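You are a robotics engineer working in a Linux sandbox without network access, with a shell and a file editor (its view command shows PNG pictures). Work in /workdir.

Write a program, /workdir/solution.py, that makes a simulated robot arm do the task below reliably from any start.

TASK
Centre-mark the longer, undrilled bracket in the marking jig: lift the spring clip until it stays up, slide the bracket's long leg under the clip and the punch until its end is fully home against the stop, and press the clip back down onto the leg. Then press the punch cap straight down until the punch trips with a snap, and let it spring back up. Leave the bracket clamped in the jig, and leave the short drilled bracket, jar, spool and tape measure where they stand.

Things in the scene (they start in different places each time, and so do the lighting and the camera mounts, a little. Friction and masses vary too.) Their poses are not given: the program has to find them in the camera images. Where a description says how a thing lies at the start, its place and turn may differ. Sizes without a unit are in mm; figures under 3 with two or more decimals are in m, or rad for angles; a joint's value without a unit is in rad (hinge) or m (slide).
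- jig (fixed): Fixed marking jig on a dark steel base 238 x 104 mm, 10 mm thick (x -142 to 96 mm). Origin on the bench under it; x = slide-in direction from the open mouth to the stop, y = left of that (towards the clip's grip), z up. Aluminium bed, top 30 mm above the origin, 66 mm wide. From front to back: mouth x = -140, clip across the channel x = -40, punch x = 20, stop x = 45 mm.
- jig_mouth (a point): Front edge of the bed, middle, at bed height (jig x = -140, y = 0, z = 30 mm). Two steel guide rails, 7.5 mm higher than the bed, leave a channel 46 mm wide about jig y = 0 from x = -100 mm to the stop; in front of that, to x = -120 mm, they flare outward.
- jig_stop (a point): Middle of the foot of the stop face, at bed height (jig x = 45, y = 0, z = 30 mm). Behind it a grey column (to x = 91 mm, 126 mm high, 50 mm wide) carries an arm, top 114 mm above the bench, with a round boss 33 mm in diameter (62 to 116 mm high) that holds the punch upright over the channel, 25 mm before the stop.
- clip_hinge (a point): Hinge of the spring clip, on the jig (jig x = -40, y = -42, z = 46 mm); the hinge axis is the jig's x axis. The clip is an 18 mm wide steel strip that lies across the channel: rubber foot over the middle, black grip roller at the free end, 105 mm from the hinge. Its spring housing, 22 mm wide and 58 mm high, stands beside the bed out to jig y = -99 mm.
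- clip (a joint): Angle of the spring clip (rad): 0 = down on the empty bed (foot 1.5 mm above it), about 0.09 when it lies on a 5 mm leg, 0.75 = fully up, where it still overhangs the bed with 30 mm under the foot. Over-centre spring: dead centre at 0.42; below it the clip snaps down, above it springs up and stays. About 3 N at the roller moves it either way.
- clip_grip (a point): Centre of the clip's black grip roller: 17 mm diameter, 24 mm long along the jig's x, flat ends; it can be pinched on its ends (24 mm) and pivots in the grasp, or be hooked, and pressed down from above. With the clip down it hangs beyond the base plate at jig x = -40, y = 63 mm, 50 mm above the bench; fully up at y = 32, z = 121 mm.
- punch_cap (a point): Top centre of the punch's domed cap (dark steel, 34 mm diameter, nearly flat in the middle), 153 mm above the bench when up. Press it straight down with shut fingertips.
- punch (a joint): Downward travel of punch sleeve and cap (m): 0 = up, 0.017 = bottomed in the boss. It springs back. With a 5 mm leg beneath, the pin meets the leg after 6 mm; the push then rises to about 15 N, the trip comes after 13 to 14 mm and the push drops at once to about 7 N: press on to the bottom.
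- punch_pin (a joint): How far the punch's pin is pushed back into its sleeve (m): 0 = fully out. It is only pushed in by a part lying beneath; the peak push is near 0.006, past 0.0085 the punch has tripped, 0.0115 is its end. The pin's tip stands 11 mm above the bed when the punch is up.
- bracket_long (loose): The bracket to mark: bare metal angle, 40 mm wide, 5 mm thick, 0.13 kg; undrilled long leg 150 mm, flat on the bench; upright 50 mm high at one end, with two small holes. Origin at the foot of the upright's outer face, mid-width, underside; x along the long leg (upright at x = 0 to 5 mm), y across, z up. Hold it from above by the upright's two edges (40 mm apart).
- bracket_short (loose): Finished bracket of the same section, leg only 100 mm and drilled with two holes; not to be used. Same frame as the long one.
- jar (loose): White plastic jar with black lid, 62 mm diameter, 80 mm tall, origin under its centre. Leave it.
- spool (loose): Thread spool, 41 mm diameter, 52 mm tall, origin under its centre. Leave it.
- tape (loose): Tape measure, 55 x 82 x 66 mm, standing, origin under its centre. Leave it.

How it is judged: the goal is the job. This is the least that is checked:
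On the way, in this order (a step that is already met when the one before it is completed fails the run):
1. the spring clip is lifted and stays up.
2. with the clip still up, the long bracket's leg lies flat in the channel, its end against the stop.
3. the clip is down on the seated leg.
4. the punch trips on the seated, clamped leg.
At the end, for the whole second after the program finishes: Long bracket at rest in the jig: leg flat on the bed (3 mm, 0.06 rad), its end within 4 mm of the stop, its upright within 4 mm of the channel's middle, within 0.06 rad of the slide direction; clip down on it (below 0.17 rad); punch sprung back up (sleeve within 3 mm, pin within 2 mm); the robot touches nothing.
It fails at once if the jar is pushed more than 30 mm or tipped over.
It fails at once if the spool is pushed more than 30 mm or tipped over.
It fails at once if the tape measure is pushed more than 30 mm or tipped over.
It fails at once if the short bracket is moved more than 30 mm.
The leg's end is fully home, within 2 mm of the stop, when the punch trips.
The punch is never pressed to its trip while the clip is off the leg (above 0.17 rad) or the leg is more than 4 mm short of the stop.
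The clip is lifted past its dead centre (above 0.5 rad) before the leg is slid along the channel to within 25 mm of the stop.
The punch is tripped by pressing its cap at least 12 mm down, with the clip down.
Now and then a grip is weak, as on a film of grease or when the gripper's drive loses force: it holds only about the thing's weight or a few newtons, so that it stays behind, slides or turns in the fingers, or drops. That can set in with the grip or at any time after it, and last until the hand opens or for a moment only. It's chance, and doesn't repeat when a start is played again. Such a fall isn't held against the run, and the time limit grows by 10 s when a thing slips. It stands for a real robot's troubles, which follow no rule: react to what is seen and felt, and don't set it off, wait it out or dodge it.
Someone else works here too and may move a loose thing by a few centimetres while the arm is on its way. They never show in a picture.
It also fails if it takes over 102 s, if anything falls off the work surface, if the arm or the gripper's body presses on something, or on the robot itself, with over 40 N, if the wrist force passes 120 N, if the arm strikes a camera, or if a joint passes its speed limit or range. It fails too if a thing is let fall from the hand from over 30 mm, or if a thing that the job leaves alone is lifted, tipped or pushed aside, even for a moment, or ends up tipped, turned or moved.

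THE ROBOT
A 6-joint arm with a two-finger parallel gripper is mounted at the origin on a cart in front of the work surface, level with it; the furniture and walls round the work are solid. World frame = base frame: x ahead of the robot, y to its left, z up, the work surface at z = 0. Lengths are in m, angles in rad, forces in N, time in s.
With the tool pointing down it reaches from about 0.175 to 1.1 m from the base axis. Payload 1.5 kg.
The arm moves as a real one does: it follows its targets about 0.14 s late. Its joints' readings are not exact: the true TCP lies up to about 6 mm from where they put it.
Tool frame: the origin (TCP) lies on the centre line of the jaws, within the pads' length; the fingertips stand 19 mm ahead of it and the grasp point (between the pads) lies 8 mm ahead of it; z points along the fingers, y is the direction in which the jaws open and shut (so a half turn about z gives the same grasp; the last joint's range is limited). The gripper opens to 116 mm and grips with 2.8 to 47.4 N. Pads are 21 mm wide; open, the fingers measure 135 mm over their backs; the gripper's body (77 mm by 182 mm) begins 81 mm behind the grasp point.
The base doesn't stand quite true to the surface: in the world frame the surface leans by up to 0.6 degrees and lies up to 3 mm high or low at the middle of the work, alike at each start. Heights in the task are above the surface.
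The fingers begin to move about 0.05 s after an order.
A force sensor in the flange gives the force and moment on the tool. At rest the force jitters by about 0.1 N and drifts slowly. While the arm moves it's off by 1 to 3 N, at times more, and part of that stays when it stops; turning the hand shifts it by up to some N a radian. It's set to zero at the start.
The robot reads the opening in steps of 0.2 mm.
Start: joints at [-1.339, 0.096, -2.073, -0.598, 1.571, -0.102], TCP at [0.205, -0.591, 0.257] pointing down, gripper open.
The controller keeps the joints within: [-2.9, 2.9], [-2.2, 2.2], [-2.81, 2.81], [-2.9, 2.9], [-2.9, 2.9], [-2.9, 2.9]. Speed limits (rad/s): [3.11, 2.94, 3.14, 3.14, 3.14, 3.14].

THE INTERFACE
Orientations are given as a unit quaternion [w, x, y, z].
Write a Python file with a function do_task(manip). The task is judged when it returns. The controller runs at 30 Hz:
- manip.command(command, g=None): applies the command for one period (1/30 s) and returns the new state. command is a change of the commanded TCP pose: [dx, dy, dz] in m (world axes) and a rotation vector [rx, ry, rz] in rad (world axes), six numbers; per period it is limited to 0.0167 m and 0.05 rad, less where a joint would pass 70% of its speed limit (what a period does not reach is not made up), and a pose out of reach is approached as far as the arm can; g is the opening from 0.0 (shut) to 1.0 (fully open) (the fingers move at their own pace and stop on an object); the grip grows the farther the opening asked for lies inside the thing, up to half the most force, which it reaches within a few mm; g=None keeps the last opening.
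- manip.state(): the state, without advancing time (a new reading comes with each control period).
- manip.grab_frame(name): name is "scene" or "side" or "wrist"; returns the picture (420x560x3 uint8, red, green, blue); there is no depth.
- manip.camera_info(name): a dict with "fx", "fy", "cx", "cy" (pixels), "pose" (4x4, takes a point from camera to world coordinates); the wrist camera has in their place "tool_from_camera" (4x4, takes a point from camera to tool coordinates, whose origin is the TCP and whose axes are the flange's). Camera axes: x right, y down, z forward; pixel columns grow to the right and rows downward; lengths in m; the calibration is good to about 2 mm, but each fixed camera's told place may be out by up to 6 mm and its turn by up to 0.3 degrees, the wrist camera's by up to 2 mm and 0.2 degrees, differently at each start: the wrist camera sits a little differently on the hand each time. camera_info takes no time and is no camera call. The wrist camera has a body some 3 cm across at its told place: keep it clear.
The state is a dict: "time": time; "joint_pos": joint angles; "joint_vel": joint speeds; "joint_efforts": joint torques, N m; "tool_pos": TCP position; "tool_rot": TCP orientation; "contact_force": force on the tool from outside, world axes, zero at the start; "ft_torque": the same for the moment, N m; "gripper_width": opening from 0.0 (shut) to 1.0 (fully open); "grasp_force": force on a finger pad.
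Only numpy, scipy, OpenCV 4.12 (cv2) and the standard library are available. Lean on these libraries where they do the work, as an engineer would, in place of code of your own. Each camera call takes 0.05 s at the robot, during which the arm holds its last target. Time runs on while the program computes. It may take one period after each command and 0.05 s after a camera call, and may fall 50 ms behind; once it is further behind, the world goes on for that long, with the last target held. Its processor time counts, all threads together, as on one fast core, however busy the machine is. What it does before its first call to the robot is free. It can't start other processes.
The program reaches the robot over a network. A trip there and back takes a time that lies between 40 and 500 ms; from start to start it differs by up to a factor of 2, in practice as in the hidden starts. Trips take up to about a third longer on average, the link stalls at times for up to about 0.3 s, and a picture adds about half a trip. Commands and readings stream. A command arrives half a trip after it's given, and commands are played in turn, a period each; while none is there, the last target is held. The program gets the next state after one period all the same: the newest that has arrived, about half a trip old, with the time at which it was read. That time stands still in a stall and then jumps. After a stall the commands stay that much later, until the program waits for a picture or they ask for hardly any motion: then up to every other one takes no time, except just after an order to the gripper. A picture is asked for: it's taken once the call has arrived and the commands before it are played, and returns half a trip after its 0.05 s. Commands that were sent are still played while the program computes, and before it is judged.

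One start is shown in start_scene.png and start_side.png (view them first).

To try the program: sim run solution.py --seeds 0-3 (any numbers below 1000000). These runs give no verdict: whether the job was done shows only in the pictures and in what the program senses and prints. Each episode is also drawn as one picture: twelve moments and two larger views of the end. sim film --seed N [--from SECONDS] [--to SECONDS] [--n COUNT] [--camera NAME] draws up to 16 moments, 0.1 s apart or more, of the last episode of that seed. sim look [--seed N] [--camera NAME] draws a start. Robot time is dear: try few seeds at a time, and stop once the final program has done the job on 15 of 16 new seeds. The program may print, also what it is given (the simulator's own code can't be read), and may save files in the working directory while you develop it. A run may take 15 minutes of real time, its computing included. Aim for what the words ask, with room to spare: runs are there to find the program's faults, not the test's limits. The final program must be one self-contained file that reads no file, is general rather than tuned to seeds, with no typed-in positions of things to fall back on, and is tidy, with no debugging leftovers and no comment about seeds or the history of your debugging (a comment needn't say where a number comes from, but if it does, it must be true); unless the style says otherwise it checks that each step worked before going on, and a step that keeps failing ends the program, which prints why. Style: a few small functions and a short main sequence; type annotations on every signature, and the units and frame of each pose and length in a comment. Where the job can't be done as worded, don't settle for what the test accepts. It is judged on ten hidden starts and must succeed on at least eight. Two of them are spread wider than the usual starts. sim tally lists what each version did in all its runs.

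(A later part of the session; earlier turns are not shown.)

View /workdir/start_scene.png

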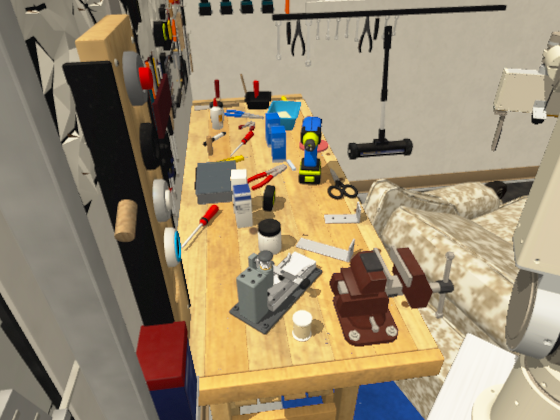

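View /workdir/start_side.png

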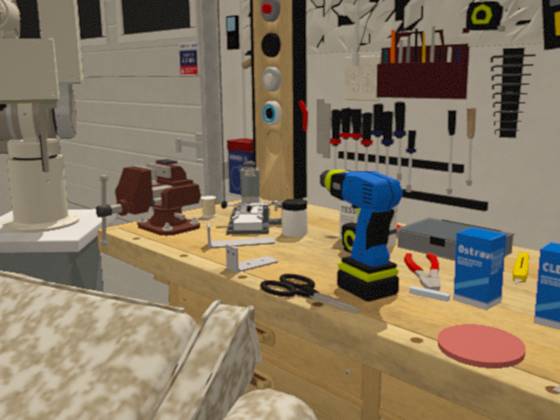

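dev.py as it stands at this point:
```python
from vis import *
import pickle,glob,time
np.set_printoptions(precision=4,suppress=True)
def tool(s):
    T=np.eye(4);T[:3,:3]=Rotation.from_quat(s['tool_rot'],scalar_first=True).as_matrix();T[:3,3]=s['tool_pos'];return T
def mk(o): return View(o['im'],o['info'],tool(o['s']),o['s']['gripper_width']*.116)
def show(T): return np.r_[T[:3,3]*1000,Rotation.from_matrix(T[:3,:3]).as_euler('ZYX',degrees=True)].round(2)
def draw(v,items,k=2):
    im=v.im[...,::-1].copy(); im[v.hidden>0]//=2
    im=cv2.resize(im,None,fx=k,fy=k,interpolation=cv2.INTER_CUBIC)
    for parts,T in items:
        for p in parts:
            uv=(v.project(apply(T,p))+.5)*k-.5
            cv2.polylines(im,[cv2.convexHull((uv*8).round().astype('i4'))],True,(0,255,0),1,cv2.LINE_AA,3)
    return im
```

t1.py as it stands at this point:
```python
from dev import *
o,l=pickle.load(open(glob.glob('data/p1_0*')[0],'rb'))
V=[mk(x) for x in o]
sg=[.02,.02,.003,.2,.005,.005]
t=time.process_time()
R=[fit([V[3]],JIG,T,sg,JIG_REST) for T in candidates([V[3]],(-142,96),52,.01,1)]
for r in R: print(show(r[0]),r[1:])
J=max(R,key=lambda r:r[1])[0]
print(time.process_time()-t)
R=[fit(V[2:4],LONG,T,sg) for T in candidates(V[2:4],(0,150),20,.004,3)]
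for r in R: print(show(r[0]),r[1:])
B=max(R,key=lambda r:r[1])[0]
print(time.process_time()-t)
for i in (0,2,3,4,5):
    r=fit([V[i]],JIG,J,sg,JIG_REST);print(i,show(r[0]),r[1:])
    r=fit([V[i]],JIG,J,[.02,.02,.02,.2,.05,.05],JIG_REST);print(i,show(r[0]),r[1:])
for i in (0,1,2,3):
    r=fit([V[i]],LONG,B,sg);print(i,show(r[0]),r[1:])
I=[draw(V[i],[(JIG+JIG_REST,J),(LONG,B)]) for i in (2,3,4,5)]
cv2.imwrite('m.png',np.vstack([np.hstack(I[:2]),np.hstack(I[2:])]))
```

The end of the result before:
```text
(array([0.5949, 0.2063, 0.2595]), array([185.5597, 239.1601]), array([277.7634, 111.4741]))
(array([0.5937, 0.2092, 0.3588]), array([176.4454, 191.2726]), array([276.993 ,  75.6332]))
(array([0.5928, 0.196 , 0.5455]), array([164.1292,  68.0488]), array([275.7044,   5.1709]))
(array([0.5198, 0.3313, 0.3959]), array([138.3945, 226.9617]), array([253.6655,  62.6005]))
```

```bash
cd /workdir; cat > solution.py <<'E'
"""Centre-mark the long bracket in the marking jig.

Lengths are in m, angles in rad, forces in N and times in s, unless a comment says mm.
A pose is a 4x4 matrix that takes a point from a thing's own frame to the world frame,
unless a comment names another frame. The jig, bracket and tool frames are the task's.

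Jig and bracket are found by fitting the outlines of their models to wrist pictures,
in which grey metal stands out from the orange wood. Contacts are made by feel.
"""
from __future__ import annotations

import itertools
from typing import Any, Callable, NamedTuple, Sequence

import cv2
import numpy as np
from scipy.optimize import least_squares
from scipy.spatial.transform import Rotation

Array = np.ndarray
Parts = Sequence[Array]  # convex solids, each given by its corners (n x 3, m)
MM = 1e-3
RATE = 30  # control periods per second


class StepFailed(Exception):
    """A step did not have the effect it should have had."""


# ---------------------------------------------------------------- geometry

def pose(x: float = 0, y: float = 0, z: float = 0,
         yaw: float = 0, pitch: float = 0, roll: float = 0) -> Array:
    """Pose from a shift (m) and turns about z, the new y and the new x (rad)."""
    matrix = np.eye(4)
    matrix[:3, :3] = Rotation.from_euler("ZYX", [yaw, pitch, roll]).as_matrix()
    matrix[:3, 3] = x, y, z
    return matrix


def angles(frame: Array) -> Array:
    """Yaw, pitch and roll of a pose (rad)."""
    return Rotation.from_matrix(frame[:3, :3]).as_euler("ZYX")


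def levelled(frame: Array) -> Array:
    """The same pose without pitch and roll."""
    return pose(*frame[:3, 3], angles(frame)[0])


def relative(frame: Array, other: Array) -> Array:
    """The pose `other` in the frame `frame`."""
    return np.linalg.inv(frame) @ other


def apply(frame: Array, points: Array) -> Array:
    """Points (... x 3, m) taken from a frame to its parent."""
    return points @ frame[:3, :3].T + frame[:3, 3]


def placed(frame: Array, parts: Parts) -> list[Array]:
    """Solids taken from a frame to its parent."""
    return [apply(frame, part) for part in parts]


def box(x: Sequence[float], y: Sequence[float], z: Sequence[float]) -> Array:
    """Corners (m) of a box whose limits are given in mm."""
    return np.array(list(itertools.product(x, y, z)), float) * MM


# ---------------------------------------------------------------- the things and the hand

# Solids in the jig frame (limits in mm): base, bed and column give the outline ...
JIG = [box((-142, 96), (-52, 52), (0, 10)), box((-140, 45), (-33, 33), (10, 30)),
       box((45, 91), (-25, 25), (10, 126))]
# ... and generous boxes round spring housing, clip (down, up) and punch may hide it.
JIG_FITTINGS = [box((-58, -22), (-104, -40), (0, 60)), box((-54, -26), (-42, 74), (38, 70)),
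                box((-54, -26), (-42, 42), (70, 131)), box((2, 45), (-18, 18), (62, 153))]
HOUSING = box((-48, -32), (-97, -56), (0, 10))  # jig frame: foot of the spring housing
# Solids in the bracket frame (limits in mm): leg and upright.
BRACKET = [box((0, 150), (-20, 20), (0, 5)), box((0, 5), (-20, 20), (0, 50))]
LEG = 150 * MM  # length of the long leg
WIDTH = 40 * MM  # width of the bracket

# Jig frame (m).
BED_Z, MOUTH_X, STOP_X = 30 * MM, -140 * MM, 45 * MM
HINGE = np.array([-40, -42, 46]) * MM
CAP = np.array([20, 0, 153]) * MM
CLIP_RADIUS, ROLLER_LENGTH = 105 * MM, 24 * MM
CLIP_DOWN, CLIP_ON_LEG, CLIP_UP = 0.0, 0.09, 0.75  # clip angles (rad)

# Tool frame (m).
FULL_OPENING, TIP_Z, GRASP_Z = 116 * MM, 19 * MM, 8 * MM
DOWN = pose(roll=np.pi)  # tool pointing down, its camera towards the parent frame's +x
GRASP = pose(2.5 * MM, 0, 35 * MM) @ DOWN  # tool in the bracket frame, holding the upright

# Tool poses in the world from which the camera overlooks the bench.
JIG_SURVEY = pose(0.48, 0.0, 0.30) @ DOWN @ pose(pitch=0.17)
BRACKET_SURVEYS = [pose(0.49, y, 0.27) @ DOWN @ pose(pitch=0.17) for y in (-0.17, -0.33)]
# Tool pose in the jig frame for a close view of jig, clip and seated bracket.
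INSPECT = pose(-0.06, 0.09, 0.21, -np.pi / 2) @ DOWN @ pose(pitch=0.12)
AWAY_FROM_WALL = -2.25  # world yaw (rad) with the hand's flat back to the wall
CARRY_Z = 100 * MM  # bracket above the bench when carried: over jar, tape and spool

METAL = 0.11  # tint below which a pixel is bare metal rather than wood
# How far a fit may be expected to move a guess: x, y, z (m), yaw, pitch, roll (rad).
ON_BENCH = (0.02, 0.02, 0.004, 0.2, 0.004, 0.004)
NEARBY = (0.003, 0.003, 0.002, 0.003, 0.001, 0.001)
IN_HAND = (0.002, 0.002, 0.002, 0.01, 0.02, 0.002)


# ---------------------------------------------------------------- vision

def hand_parts(opening: float) -> list[Array]:
    """Solids (tool frame) that hide the scene from the wrist camera at an opening (m)."""
    gap = opening / 2 / MM
    fingers = [np.vstack([box((-11, 11), (side * gap, side * (gap + 11)), (20,)),
                          box((-15, 15), (side * gap, side * (gap + 22)), (-73,))])
               for side in (-1, 1)]
    return fingers + [box((-39, 14), (-100, 100), (-90, -73))]


class View:
    """A wrist picture with the tool pose (world) at which it was taken."""

    def __init__(self, image: Array, info: dict, tool: Array, opening: float) -> None:
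        self.tool = tool
        self.camera = tool @ info["tool_from_camera"]
        lens = np.array([[info["fx"], 0, info["cx"]], [0, info["fy"], info["cy"]], [0, 0, 1]])
        self.projection = lens @ np.linalg.inv(self.camera)[:3]
        colour = image.astype(np.float32)
        self.grey = colour.mean(axis=2)
        self.warmth = colour[..., 0] - colour[..., 2]
        self.tint = self.warmth / (3 * self.grey + 20)  # much the same in light and shade
        self.hand = self.mask(placed(tool, hand_parts(opening)))

    def project(self, points: Array) -> Array:
        """Pixels of world points (m)."""
        rays = apply(self.projection, points)
        return rays[..., :2] / np.maximum(rays[..., 2:], 0.01)

    def mask(self, parts: Parts) -> Array:
        """Picture that is 1 where any of the solids (world) is seen."""
        mask = np.zeros(self.grey.shape, np.uint8)
        for part in parts:
            hull = cv2.convexHull(np.round(self.project(part) * 8).astype(np.int32))
            cv2.fillConvexPoly(mask, hull, 1, shift=3)
        return mask

    def mean(self, image: Array, part: Array) -> float:
        """Mean of an image over the visible pixels of a solid (world)."""
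        return cv2.mean(image.astype(np.float32), self.mask([part]) & (1 - self.hand))[0]


class Fit(NamedTuple):
    pose: Array  # world
    support: float  # share of the visible outline that lies on an edge in the picture


def sample(image: Array, pixels: Array, outside: float = 0) -> Array:
    """Image values at pixel positions (n x ... x 2)."""
    grid = pixels.astype(np.float32).reshape(len(pixels), -1, 2)
    values = cv2.remap(image, grid, None, cv2.INTER_LINEAR, borderValue=outside)
    return values.reshape(pixels.shape[:-1])


def outline(view: View, parts: Parts, frame: Array, cover: Parts) -> tuple[Array, Array]:
    """Points (model frame, m) and outward picture normals of a model's outline, less
    what the hand or the solids `cover` (world) hide."""
    points, normals = [], []
    for part in parts:
        pixels = view.project(apply(frame, part))
        hull = cv2.convexHull(pixels.astype(np.float32), returnPoints=False).ravel()
        for a, b in zip(hull, np.roll(hull, -1)):
            du, dv = pixels[b] - pixels[a]
            length = np.hypot(du, dv)
            count = int(min(length, 400) / 3) + 1
            share = (np.arange(count)[:, None] + 0.5) / count
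            points.append(part[a] + share * (part[b] - part[a]))
            normals.append(np.tile([dv / length, -du / length], (count, 1)))
    points, normals = np.vstack(points), np.vstack(normals)
    pixels = view.project(apply(frame, points))
    hidden = cv2.dilate(view.hand | view.mask(cover), np.ones((5, 5), np.uint8))
    outer = sample(hidden | view.mask(placed(frame, parts)), pixels + 2.5 * normals, 1)
    visible = (outer == 0) & (sample(hidden, pixels - 2.5 * normals, 1) == 0)
    return points[visible], normals[visible]


def find_edges(view: View, pixels: Array, normals: Array, reach: int) -> tuple[Array, Array]:
    """The metal-to-wood edge within `reach` pixels along each normal, and if there is one."""
    along = np.arange(-reach - 2, reach + 2.1, 0.5)
    lines = pixels[:, None] + along[None, :, None] * normals[:, None]
    tint, warmth = sample(view.tint, lines), sample(view.warmth, lines)
    rise = (tint[:, 8:] - tint[:, :-8] + tint[:, 6:-2] - tint[:, 2:-6]) / 2
    rise[tint[:, :-8] > METAL] = 0
    best = np.argmax(rise * (1 - 0.3 * (along[4:-4] / reach) ** 2), axis=1)
    window = best[:, None] + np.arange(8)
    slope = np.take_along_axis(np.diff(warmth), window, axis=1).clip(0) ** 2 + 1e-6
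    offset = np.average(along[window] + 0.25, axis=1, weights=slope)
    return pixels + offset[:, None] * normals, rise[np.arange(len(best)), best] > 0.06


def fit(view: View, parts: Parts, guess: Array, spread: Sequence[float],
        cover: Parts = (), reaches: Sequence[int] = (10, 5, 3, 2)) -> Fit:
    """Move a model from its guessed pose until its outline lies on the picture's edges."""
    def frame(change: Array) -> Array:
        return guess @ pose(*change * spread)

    def misses(change: Array) -> Array:
        gaps = ((view.project(apply(frame(change), points)) - edges) * normals).sum(axis=1)
        return np.concatenate([gaps[found], change])

    change = np.zeros(6)
    for reach in reaches:
        points, normals = outline(view, parts, frame(change), cover)
        if len(points) < 20:
            return Fit(guess, 0.0)
        edges, found = find_edges(view, view.project(apply(frame(change), points)), normals, reach)
        change = least_squares(misses, change, loss="soft_l1" if reach > 3 else "cauchy",
                               f_scale=reach / 4, max_nfev=6).x
    return Fit(frame(change), float(np.sum(np.abs(misses(change)[:-6]) < 1) / len(points)))


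def guesses(view: View, plate: Array, count: int) -> list[Array]:
    """Poses on the bench, both ways round, for the best matches of a flat box (model frame)."""
    cell, rim = 3 * MM, 12 * MM
    steps = np.arange(-130, 131) * cell
    x, y = np.meshgrid(view.camera[0, 3] + steps, view.camera[1, 3] + steps)
    metal = np.clip((METAL - view.tint) / 0.04, -1, 1) * (1 - view.hand)
    plan = sample(metal, view.project(np.dstack([x, y, np.full_like(x, plate[:, 2].max())])))
    half = np.ptp(plate, axis=0)[:2] / 2
    u, v = np.meshgrid(*[steps[np.abs(steps) < np.hypot(*half) + rim]] * 2)
    yaws, scores = np.radians(np.arange(0, 180, 6)), []
    for cos, sin in zip(np.cos(yaws), np.sin(yaws)):
        beyond = np.maximum(abs(u * cos + v * sin) - half[0], abs(v * cos - u * sin) - half[1])
        inside, around = beyond < 0, (beyond > 0) & (beyond < rim)
        kernel = (inside / inside.sum() - around / around.sum()).astype(np.float32)
        scores.append(cv2.filter2D(plan, -1, kernel, borderType=cv2.BORDER_CONSTANT))
    best, best_yaw, poses = np.max(scores, axis=0), yaws[np.argmax(scores, axis=0)], []
    for _ in range(count):
        at = np.unravel_index(best.argmax(), best.shape)
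        poses += [pose(x[at], y[at], 0, best_yaw[at] + turn) @ pose(-plate[:, 0].mean())
                  for turn in (0, np.pi)]
        best[np.hypot(x - x[at], y - y[at]) < 50 * MM] = -np.inf
    return poses


def fit_jig(view: View, guess: Array, spread: Sequence[float] = ON_BENCH, cover: Parts = ()) -> Fit:
    """Fit the jig near a guessed pose; the solids `cover` (world) may hide parts of it."""
    return fit(view, JIG, levelled(guess), spread, [*placed(guess, JIG_FITTINGS), *cover])


def roller_centre(angle: float) -> Array:
    """Centre of the clip's roller (jig frame, m) at a clip angle (rad)."""
    return HINGE + CLIP_RADIUS * np.array([0, np.cos(angle + 0.04), np.sin(angle + 0.04)])


def clip_angle(view: View, jig: Array) -> float:
    """The clip angle (rad) at which the black roller is seen."""
    core = box((-9, 9), (-4, 4), (-4, 4))  # mm about the roller's centre
    options = np.arange(CLIP_DOWN, CLIP_UP + 0.05, 0.02)
    shades = [view.mean(view.grey, apply(jig, core + roller_centre(a))) or 255 for a in options]
    return float(options[np.argmin(shades)])


# ---------------------------------------------------------------- arm

class Arm:
    """Smooth, force-guarded motion of the tool; `target` is its commanded pose (world)."""

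    def __init__(self, manip: Any) -> None:
        self.manip = manip
        self.target = self.tool()

    def tool(self) -> Array:
        """Measured tool pose (world)."""
        state = self.manip.state()
        frame = pose(*state["tool_pos"])
        frame[:3, :3] = Rotation.from_quat(state["tool_rot"], scalar_first=True).as_matrix()
        return frame

    def force(self) -> Array:
        """Force on the tool (world axes, N), with the sensor's offset."""
        return np.array(self.manip.state()["contact_force"])

    def opening(self) -> float:
        """Measured opening of the jaws (m)."""
        return self.manip.state()["gripper_width"] * FULL_OPENING

    def step(self, target: Array, opening: float | None = None) -> None:
        """Command a pose (world), and an opening (m) if given, for one period."""
        turn = Rotation.from_matrix(target[:3, :3] @ self.target[:3, :3].T).as_rotvec()
        self.manip.command(np.concatenate([target[:3, 3] - self.target[:3, 3], turn]),
                           None if opening is None else opening / FULL_OPENING)
        self.target = target

    def hold(self, seconds: float) -> Array:
        """Stay for a while; returns the mean force (world axes, N)."""
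        forces = []
        for _ in range(round(seconds * RATE)):
            self.step(self.target)
            forces.append(self.force())
        return np.mean(forces, axis=0)

    def settle(self) -> None:
        """Wait until the readings show the tool at its target, for a second at most."""
        self.hold(0.2)
        for _ in range(RATE):
            if np.linalg.norm(self.tool()[:3, 3] - self.target[:3, 3]) < 1.2 * MM:
                return
            self.step(self.target)

    def follow(self, path: Callable[[float], Array], seconds: float, limit: float = 25) -> None:
        """Follow path(0..1) (world); stop and fail if the force changes by `limit` (N)."""
        rest, count = self.force(), int(seconds * RATE) + 1
        for share in np.arange(1, count + 1) / count:
            self.step(path(share * share * (3 - 2 * share)))
            if np.linalg.norm(self.force() - rest) > limit:
                self.move(self.tool(), 0.1, np.inf)
                raise StepFailed("the hand ran into something")

    def move(self, goal: Array, speed: float = 0.25, limit: float = 25, pivot: float = 0) -> None:
        """Go to a pose (world) at a mean speed (m/s), so that the point at tool x = `pivot`
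        (m) travels in a straight line."""
        start, end = self.target @ pose(pivot), goal @ pose(pivot)
        shift = end[:3, 3] - start[:3, 3]
        turn = Rotation.from_matrix(end[:3, :3] @ start[:3, :3].T).as_rotvec()

        def path(share: float) -> Array:
            frame = pose(*start[:3, 3] + share * shift)
            frame[:3, :3] = Rotation.from_rotvec(share * turn).as_matrix() @ start[:3, :3]
            return frame @ pose(-pivot)

        distance = np.linalg.norm(shift)
        self.follow(path, max(distance / speed, np.linalg.norm(turn) / 0.85,
                              np.sqrt(distance / 0.25)), limit)

    def rise(self, z: float) -> None:
        """Go straight up until the TCP is at least at world height z (m)."""
        self.move(pose(z=max(z - self.target[2, 3], 0)) @ self.target)

    def feel(self, direction: Array, reach: float, speed: float, force: float) -> bool:
        """Creep along a world direction, at most `reach` (m) at `speed` (m/s), until
        something resists with `force` (N); stay there, and tell whether it did."""
        self.settle()
        rest, start, pushes = self.hold(0.2), self.target, [0.0]
        for travel in np.arange(0, reach + 0.6 * speed, speed / RATE):
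            self.step(pose(*min(travel, reach) * direction) @ start)
            pushes.append((rest - self.force()) @ direction)
            if min(pushes[-2:]) > force:
                reached = (self.tool()[:3, 3] - start[:3, 3]) @ direction
                self.move(pose(*reached * direction) @ start, limit=np.inf)
                return True
        return False

    def jaws(self, opening: float) -> float:
        """Ask for an opening (m) and wait until the fingers stop; returns the opening."""
        self.step(self.target, opening)
        start, widths = self.manip.state()["time"], []
        while len(widths) < 2 * RATE and abs(self.opening() - opening) > 1.5 * MM:
            self.step(self.target)
            state = self.manip.state()
            widths.append(self.opening())
            if state["time"] > start + 0.7 and len(widths) > 5 and np.ptp(widths[-6:]) < 0.3 * MM:
                break
        return self.opening()

    def look(self) -> View:
        """Come to rest and take a wrist picture."""
        self.hold(0.3)
        image = self.manip.grab_frame("wrist")
        return View(image, self.manip.camera_info("wrist"), self.tool(), self.opening())


def require(condition: bool, complaint: str) -> None:
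    """Fail the step unless the condition holds."""
    if not condition:
        raise StepFailed(complaint)


# ---------------------------------------------------------------- jig and clip

def find_jig(arm: Arm) -> Array:
    """Pose of the jig, from high above; the spring housing tells which way it faces."""
    arm.move(JIG_SURVEY, 0.3)
    view = arm.look()
    fits = [fit_jig(view, guess) for guess in guesses(view, JIG[0], 2)]
    best = max(fits, key=lambda f: f.support + view.mean(view.tint < METAL, apply(f.pose, HOUSING)))
    require(best.support > 0.5, "the jig is not in sight")
    return levelled(best.pose)


def inspect(arm: Arm, jig: Array) -> tuple[View, Array]:
    """A close view of the jig, and the jig's pose as seen in it."""
    arm.rise(jig[2, 3] + 0.19)
    arm.move(jig @ INSPECT)
    view = arm.look()
    seen = fit_jig(view, jig)
    require(seen.support > 0.5, "the jig is not recognised from close by")
    return view, levelled(seen.pose)


def swing_clip(arm: Arm, jig: Array, start: float, end: float) -> None:
    """Pinch the roller by its ends and lead it from one clip angle to another (rad)."""
    def at(angle: float) -> Array:
        """Tool pose on the roller, leaning a little away from the punch."""
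        return jig @ pose(*roller_centre(angle), -np.pi / 2, -0.07) @ DOWN @ pose(z=-GRASP_Z)

    gap = ROLLER_LENGTH + 20 * MM
    arm.step(arm.target, gap)
    arm.move(pose(z=jig[2, 3] + 0.18 - at(start)[2, 3]) @ at(start))
    arm.move(pose(z=30 * MM) @ at(start))
    arm.jaws(gap)
    arm.move(at(start), 0.04, 10)
    arm.settle()
    require(abs(arm.jaws(0) - ROLLER_LENGTH) < 3 * MM, "the fingers missed the clip's roller")
    arm.follow(lambda share: at(start + share * (end - start)), 2.0, 35)
    arm.settle()
    arm.jaws(gap)


def set_clip(arm: Arm, jig: Array, goal: float) -> Array:
    """Bring the clip to rest at an angle (rad); returns the jig's pose as last seen."""
    for attempt in range(4):
        view, jig = inspect(arm, jig)
        angle = clip_angle(view, jig)
        print("clip", angle)
        if abs(angle - goal) < 0.075:
            return jig
        if attempt < 3:
            try:
                swing_clip(arm, jig, CLIP_UP if angle > 0.42 else angle, min(goal, CLIP_UP - 0.03))
            except StepFailed as trouble:
                print(f"clip: {trouble}")
                arm.jaws(ROLLER_LENGTH + 20 * MM)
    raise StepFailed(f"the clip stays at {angle:.2f} rad instead of {goal:.2f} rad")


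# ---------------------------------------------------------------- bracket

def find_bracket(arm: Arm, jig: Array) -> Array:
    """Pose of the long bracket, from two views of the bench."""
    views = []
    for survey in BRACKET_SURVEYS:
        arm.move(survey)
        views.append(arm.look())
    fits = [[fit(view, BRACKET, guess, ON_BENCH) for view in views]
            for guess in guesses(views[-1], BRACKET[0], 3)]
    best = max(fits, key=lambda pair: sum(f.support for f in pair))
    print([[round(f.support, 2) for f in p] for p in fits])
    require(min(f.support for f in best) > 0.7, "the long bracket is not in sight")
    return levelled(best[-1].pose)


def pick(arm: Arm, bracket: Array) -> None:
    """Take the bracket by its upright, looking again on the way in case it was moved."""
    gap = WIDTH + 24 * MM
    arm.step(arm.target, gap)
    arm.move(bracket @ pose(25 * MM, 0, 0.14) @ GRASP)
    arm.move(bracket @ pose(15 * MM, 0, 55 * MM) @ GRASP)
    seen = fit(arm.look(), BRACKET, bracket, ON_BENCH)
    require(seen.support > 0.75, "the bracket is no longer where it was")
    bracket = levelled(seen.pose)
    arm.move(bracket @ pose(z=42 * MM) @ GRASP)
    arm.move(bracket @ GRASP, 0.05, 8)
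    arm.settle()
    require(abs(arm.jaws(0) - WIDTH) < 2 * MM, "the fingers missed the upright")


def held_bracket(view: View, cover: Parts = ()) -> Array:
    """Pose of the bracket in the hand (tool frame); fails if it has slipped."""
    expected = view.tool @ np.linalg.inv(GRASP)
    seen = fit(view, BRACKET, expected, IN_HAND, cover, (6, 3, 2))
    slip = relative(expected, seen.pose)
    print("held", seen.support, (slip[:3, 3] / MM).round(1), np.degrees(angles(slip)).round(2))
    require(seen.support > 0.7 and np.abs(slip[:3, 3]).max() < 8 * MM
            and np.abs(angles(slip)).max() < 0.05, "the bracket slipped in the fingers")
    return relative(view.tool, seen.pose)


def in_channel(end_x: float, gap: float) -> Array:
    """Bracket pose (jig frame) with the leg's end at x = `end_x`, `gap` above the bed (m)."""
    return pose(end_x - LEG, 0, BED_Z + gap)


def insert(arm: Arm, jig: Array) -> None:
    """Carry the held bracket to the jig, lay its leg in the channel and slide it home."""
    entry = -72 * MM  # jig x of the leg's end while it is lowered, short of the clip
    arm.move(pose(z=CARRY_Z) @ arm.target, 0.12)
    held = held_bracket(arm.look())
    arm.move(jig @ in_channel(entry - 10 * MM, CARRY_Z - BED_Z) @ GRASP, 0.15, 15, LEG)
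    for gap in (14 * MM, 2.5 * MM):
        view = arm.look()
        held = held_bracket(view, placed(jig, JIG))
        seen = fit_jig(view, jig, NEARBY, placed(view.tool @ held, BRACKET))
        print("jig", seen.support, relative(jig, seen.pose)[:3, 3] / MM)
        require(seen.support > 0.5, "the jig's mouth is not recognised")
        jig = levelled(seen.pose)
        grasp = np.linalg.inv(levelled(DOWN @ held)) @ DOWN
        arm.move(jig @ in_channel(entry, gap) @ grasp, 0.06 if gap > 5 * MM else 0.015, 8)
    arm.move(jig @ in_channel(STOP_X - 8 * MM, gap) @ grasp, 0.04, 8)
    require(arm.feel(-jig[:3, 2], 8 * MM, 4 * MM, 3), "the leg does not touch the bed")
    print("bed", relative(jig, arm.tool() @ held)[:3, 3] / MM)
    arm.move(pose(z=0.5 * MM) @ arm.target)
    require(arm.feel(jig[:3, 0], 14 * MM, 5 * MM, 6), "the leg does not reach the stop")
    print("stop", relative(jig, arm.tool() @ held)[:3, 3] / MM)
    arm.hold(0.3)
    arm.jaws(WIDTH + 16 * MM)
    arm.rise(jig[2, 3] + 0.19)


# ---------------------------------------------------------------- punch

def punch(arm: Arm, jig: Array) -> None:
    """Press the cap with shut fingertips through the snap to the bottom, and let it up."""
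    on_cap = pose(*apply(jig, CAP), AWAY_FROM_WALL) @ DOWN @ pose(z=-TIP_Z)
    arm.step(arm.target, 0)
    arm.move(pose(*arm.target[:3, 3], AWAY_FROM_WALL) @ DOWN)
    arm.move(pose(z=30 * MM) @ on_cap)
    arm.move(pose(z=6 * MM) @ on_cap, 0.04, 10)
    arm.settle()
    rest, peak, snap = arm.hold(0.2), 0.0, None
    for travel in np.arange(-6 * MM, 26 * MM, 5 * MM / RATE):
        arm.step(pose(z=-travel) @ on_cap)
        push, depth = (arm.force() - rest)[2], on_cap[2, 3] - arm.tool()[2, 3]
        peak = max(peak, push)
        if snap is None and peak > 10 and push < peak - 4:
            snap = depth
        if push > 25 or (snap is not None and depth > snap + 1.5 * MM and push > 12):
            break
    print("punch", peak, snap, depth)
    arm.move(pose(z=30 * MM) @ on_cap, 0.04, np.inf)
    arm.settle()
    require(snap is not None, "the punch did not trip")


def do_task(manip: Any) -> None:
    """Lift the clip, seat the bracket, clamp it and punch it."""
    arm = Arm(manip)
    try:
        jig = set_clip(arm, find_jig(arm), CLIP_UP)
        pick(arm, find_bracket(arm, jig))
        insert(arm, jig)
        jig = set_clip(arm, jig, CLIP_ON_LEG)
        punch(arm, jig)
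        print("done: the bracket is marked and left clamped")
    except StepFailed as trouble:
        print(f"giving up: {trouble}")
E
cat > tail.py <<'E'

# ======== development recorder
import pickle as _pk, os as _os, sys as _sys, time as _time
_task = do_task
_print = print
class _Rec:
    def __init__(s, m): s.m=m; s.log=[]; s.fr=[]; s.arm=None; s.tp=m.state()['tool_pos'].copy(); s.g=1
    def state(s): return s.m.state()
    def camera_info(s,n): return s.m.camera_info(n)
    def who(s):
        f=_sys._getframe(2); n=[]
        while f and f.f_code.co_name!='do_task': n.append(f.f_code.co_name); f=f.f_back
        return '/'.join(n[::-1])
    def command(s,c,g=None):
        w=s.who()
        if 'FAULT' in globals(): g=FAULT(s,w,g)
        st=s.m.command(c,g); s.tp=s.tp+c[:3]; s.log.append((w,s.tp,st)); return st
    def grab_frame(s,n):
        im=s.m.grab_frame(n); s.fr.append(dict(name=n,im=im,info=s.m.camera_info(n),s=s.m.state(),who=s.who())); return im
def do_task(manip):
    global print
    np.set_printoptions(precision=2,suppress=True)
    r=_Rec(manip)
    print=lambda *a: _print('%.1f'%manip.state()['time'],*a)
    try: _task(r)
    finally:
        k=len(_os.listdir('/workdir/data'))
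        f='/workdir/data/r%03d_%d.pk'%(k,int(r.fr[0]['info']['cx']*1000)%1000); _pk.dump((r.fr,r.log),open(f,'wb')); _print(f)
E
cat > dev.py <<'E'
from solution import *
import pickle,glob,time
np.set_printoptions(precision=2,suppress=True,linewidth=160)
def tool(s):
    T=np.eye(4);T[:3,:3]=Rotation.from_quat(s['tool_rot'],scalar_first=True).as_matrix();T[:3,3]=s['tool_pos'];return T
def mk(o):
    v=View(o['im'],o['info'],tool(o['s']),o['s']['gripper_width']*.116); v.im=o['im']; return v
def load(k): return pickle.load(open(glob.glob('data/r%03d*'%k)[0],'rb'))
def show(T): return np.r_[T[:3,3]*1000,np.degrees(angles(T))].round(2)
def draw(v,items=(),k=2,hand=False):
    im=v.im[...,::-1].copy()
    if hand: im[v.hand>0]//=2
    im=cv2.resize(im,None,fx=k,fy=k,interpolation=cv2.INTER_CUBIC)
    for parts,T in items:
        for p in parts:
            uv=(v.project(apply(T,p))+.5)*k-.5
            cv2.polylines(im,[cv2.convexHull((uv*8).round().astype('i4'))],True,(0,255,0),1,cv2.LINE_AA,3)
    return im
def grid(I,n,f='m.png'):
    I=list(I)
    while len(I)%n: I.append(I[0]*0)
    cv2.imwrite(f,np.vstack([np.hstack(I[i:i+n]) for i in range(0,len(I),n)]))
E
cat > t1.py <<'E'
from dev import *
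o,l=pickle.load(open(glob.glob('data/p1_0*')[0],'rb'))
V=[mk(x) for x in o[2:6]]
t=time.process_time();G=guesses(V[1],JIG[0],2);print(time.process_time()-t)
for g in G:
    f=fit_jig(V[1],g);print(show(f.pose),f.support,V[1].mean(V[1].tint<METAL,apply(f.pose,HOUSING)),clip_angle(V[1],f.pose))
print(time.process_time()-t)
for g in guesses(V[0],BRACKET[0],3): print([(show(f.pose),round(f.support,2)) for f in [fit(v,BRACKET,g,ON_BENCH) for v in V[:2]]])
print(time.process_time()-t)
print(show(INSPECT@o[2]['info']['tool_from_camera']))
print((pose(*roller_centre(0), -np.pi / 2, -0.07) @ DOWN)[:3,2])
E
OMP_NUM_THREADS=1 python3 t1.py
```

```text
0.589281663
[505.99  81.55   0.76 109.49  -0.06  -0.83] 0.848314606741573 1.0 0.18
[521.05  38.5    2.19 -70.68  -1.7    1.14] 0.8271604938271605 0.0 0.78
[522.46  35.6    0.41 109.45   0.    -1.11] 0.3146067415730337 0.0 0.52
[538.61 -10.44   0.15 -70.48  -0.     0.  ] 0.36538461538461536 0.0 0.68
0.9204053560000001
[(array([ 490.99, -292.99,   10.76,    4.77,    0.57,   -0.03]), 0.99), (array([ 493.43, -290.53,    7.58,    4.49,   -0.06,    0.01]), 0.96)]
[(array([ 640.39, -280.52,   10.09, -175.21,   -0.  ,   -0.  ]), 0.8), (array([ 642.22, -280.38,    5.07, -175.52,   -0.  ,   -0.  ]), 0.72)]
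[(array([ 383.52, -284.07,    0.78,   51.02,    0.  ,   -0.  ]), 0.47), (array([ 406.09, -258.89,    2.78,   51.11,   -0.01,   -0.06]), 0.7)]
[(array([ 496.38, -144.51,    0.7 , -128.96,   -0.  ,   -0.  ]), 0.5), (array([ 485.17, -159.61,    6.05, -128.68,   -0.  ,    0.  ]), 0.52)]
[(array([ 443.42, -296.89,    9.72,    4.71,   -0.  ,    0.  ]), 0.5), (array([ 444.39, -295.97,    4.59,    4.37,   -0.01,   -0.  ]), 0.43)]
[(array([ 604.4 , -283.52,    9.55, -175.21,   -0.01,    0.01]), 0.57), (array([ 598.03, -284.9 ,    3.55, -175.72,   -0.  ,    0.01]), 0.44)]
2.316409868
[ -79.48   33.06  378.42 -180.      0.08  171.93]
[-0.   -0.07 -1.  ]
```

```bash
cd /workdir; python3 - <<'E'
s=open('solution.py').read()
a=s.index('def clip_angle');b=s.index('# ---------------------------------------------------------------- arm')
s=s[:a]+'''def roller_shade(view: View, jig: Array, angle: float) -> float:
    """Brightness of the spot where the black roller would be at a clip angle (rad)."""
    core = box((-8, 8), (-4, 4), (-3, 3))  # mm about the roller's centre
    return view.mean(view.grey, apply(jig, core + roller_centre(angle)))


'''+s[b:]
a=s.index('def set_clip');b=s.index('# ---------------------------------------------------------------- bracket')
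s=s[:a]+'''def set_clip(arm: Arm, jig: Array, start: float, end: float) -> Array:
    """Bring the clip from one rest angle to the other (rad); returns the jig's latest pose."""
    for tries_left in reversed(range(4)):
        view, jig = inspect(arm, jig)
        print("clip", roller_shade(view, jig, start), roller_shade(view, jig, end))
        if roller_shade(view, jig, end) < roller_shade(view, jig, start):
            return jig
        if tries_left:
            try:
                swing_clip(arm, jig, start, min(end, CLIP_UP - 0.03))
            except StepFailed as trouble:
                print(f"clip: {trouble}")
                arm.jaws(ROLLER_LENGTH + 20 * MM)
    raise StepFailed(f"the clip does not stay at {end} rad")


'''+s[b:]
s=s.replace('find_jig(arm), CLIP_UP)','find_jig(arm), CLIP_DOWN, CLIP_UP)').replace('jig, CLIP_ON_LEG)','jig, CLIP_UP, CLIP_ON_LEG)')
s=s.replace('pose(-0.06, 0.09, 0.21, -np.pi / 2) @ DOWN @ pose(pitch=0.12)','pose(-0.06, 0.115, 0.215, -np.pi / 2) @ DOWN @ pose(pitch=0.17)')
open('solution.py','w').write(s)
E
cat > run.sh <<'E'
cat solution.py tail.py $2 > rec.py; sim run rec.py --seeds $1
E
sh run.sh 1
```

```text
seed 1: ran (57.97 s, 1.05 s of it while the program computed)
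  peaks (forces smoothed over 0.04 s; joint_speed as a share of its limit): {'wrist_N': 47.71, 'joint_speed': 0.41}
  printed:
    4.3 clip 63.77096103598004 190.33333309201427
    12.5 clip 153.57516309950088 64.07542594853979
    15.7 [[0.99, 1.0], [0.82, 0.85], [0.44, 0.46], [0.44, 0.46], [0.45, 0.42], [0.5, 0.49]]
    21.0 held 0.9679144385026738 [ 1.5  0.8 -0.4] [-0.31  0.45 -0.  ]
    23.7 held 0.9915966386554622 [ 1.8  1.  -2.3] [-0.51 -0.97 -0.01]
    23.7 jig 0.9722222222222222 [-2.15  0.02  0.33]
    25.1 held 1.0 [ 1.5  1.  -1.2] [-0.45 -0.06 -0.  ]
    25.1 jig 0.9716981132075472 [-0.25 -0.28  0.3 ]
    30.2 bed [-114.51   -1.79   32.76]
    33.3 stop [-104.15   -0.42   34.92]
    37.1 clip 61.96857462667857 158.21810687029802
    45.3 clip 173.380471200654 60.25789481715152
    55.0 punch 15.454518726992188 0.010946660391288998 0.0143310575062022
    56.5 done: the bracket is marked and left clamped
    /workdir/data/r001_914.pk
seed 1 drawn, picture: /workdir/pics/film_3_1.png
1 run
```

```bash
cd /workdir; cat > pl.py <<'E'
from dev import *
import sys
def plot(k):
    fr,log=load(k)
    t=np.array([l[2]['time'] for l in log]);F=np.array([l[2]['contact_force'] for l in log]);M=np.array([l[2]['ft_torque'] for l in log])
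    E=np.array([l[2]['tool_pos']-l[1] for l in log])*1000; G=np.array([(l[2]['grasp_force'],l[2]['gripper_width']*116/3,l[2]['tool_pos'][2]*100) for l in log])
    W=1900;H=300;im=np.full((4*H,W,3),255,'u1');sx=W/t[-1]
    for r,(D,lim,c) in enumerate([(F,30,.5),(M,1,.5),(E,6,.5),(G,45,1)]):
        y=lambda d:r*H+H*c-np.clip(d/lim,-1,1)*H*c
        for g in np.linspace(-lim,lim,7) if c<1 else np.linspace(0,lim,4): cv2.line(im,(0,int(y(g))),(W,int(y(g))),(220,220,220));cv2.putText(im,'%.1f'%g,(0,int(y(g))),0,.4,0)
        for j,col in enumerate([(0,0,255),(0,160,0),(255,0,0)]): cv2.polylines(im,[np.c_[t*sx,y(D[:,j])].astype('i4')],False,col)
    for s in range(0,int(t[-1]),2): cv2.putText(im,str(s),(int(s*sx),12),0,.4,0);cv2.line(im,(int(s*sx),0),(int(s*sx),4*H),(230,230,230))
    cv2.imwrite('p.png',im)
    grid([draw(mk(f),k=1) for f in fr],4)
plot(int(sys.argv[1]))
E
python3 pl.py 1
```

View /workdir/p.png

View /workdir/m.png

View /workdir/pics/film_3_1.png

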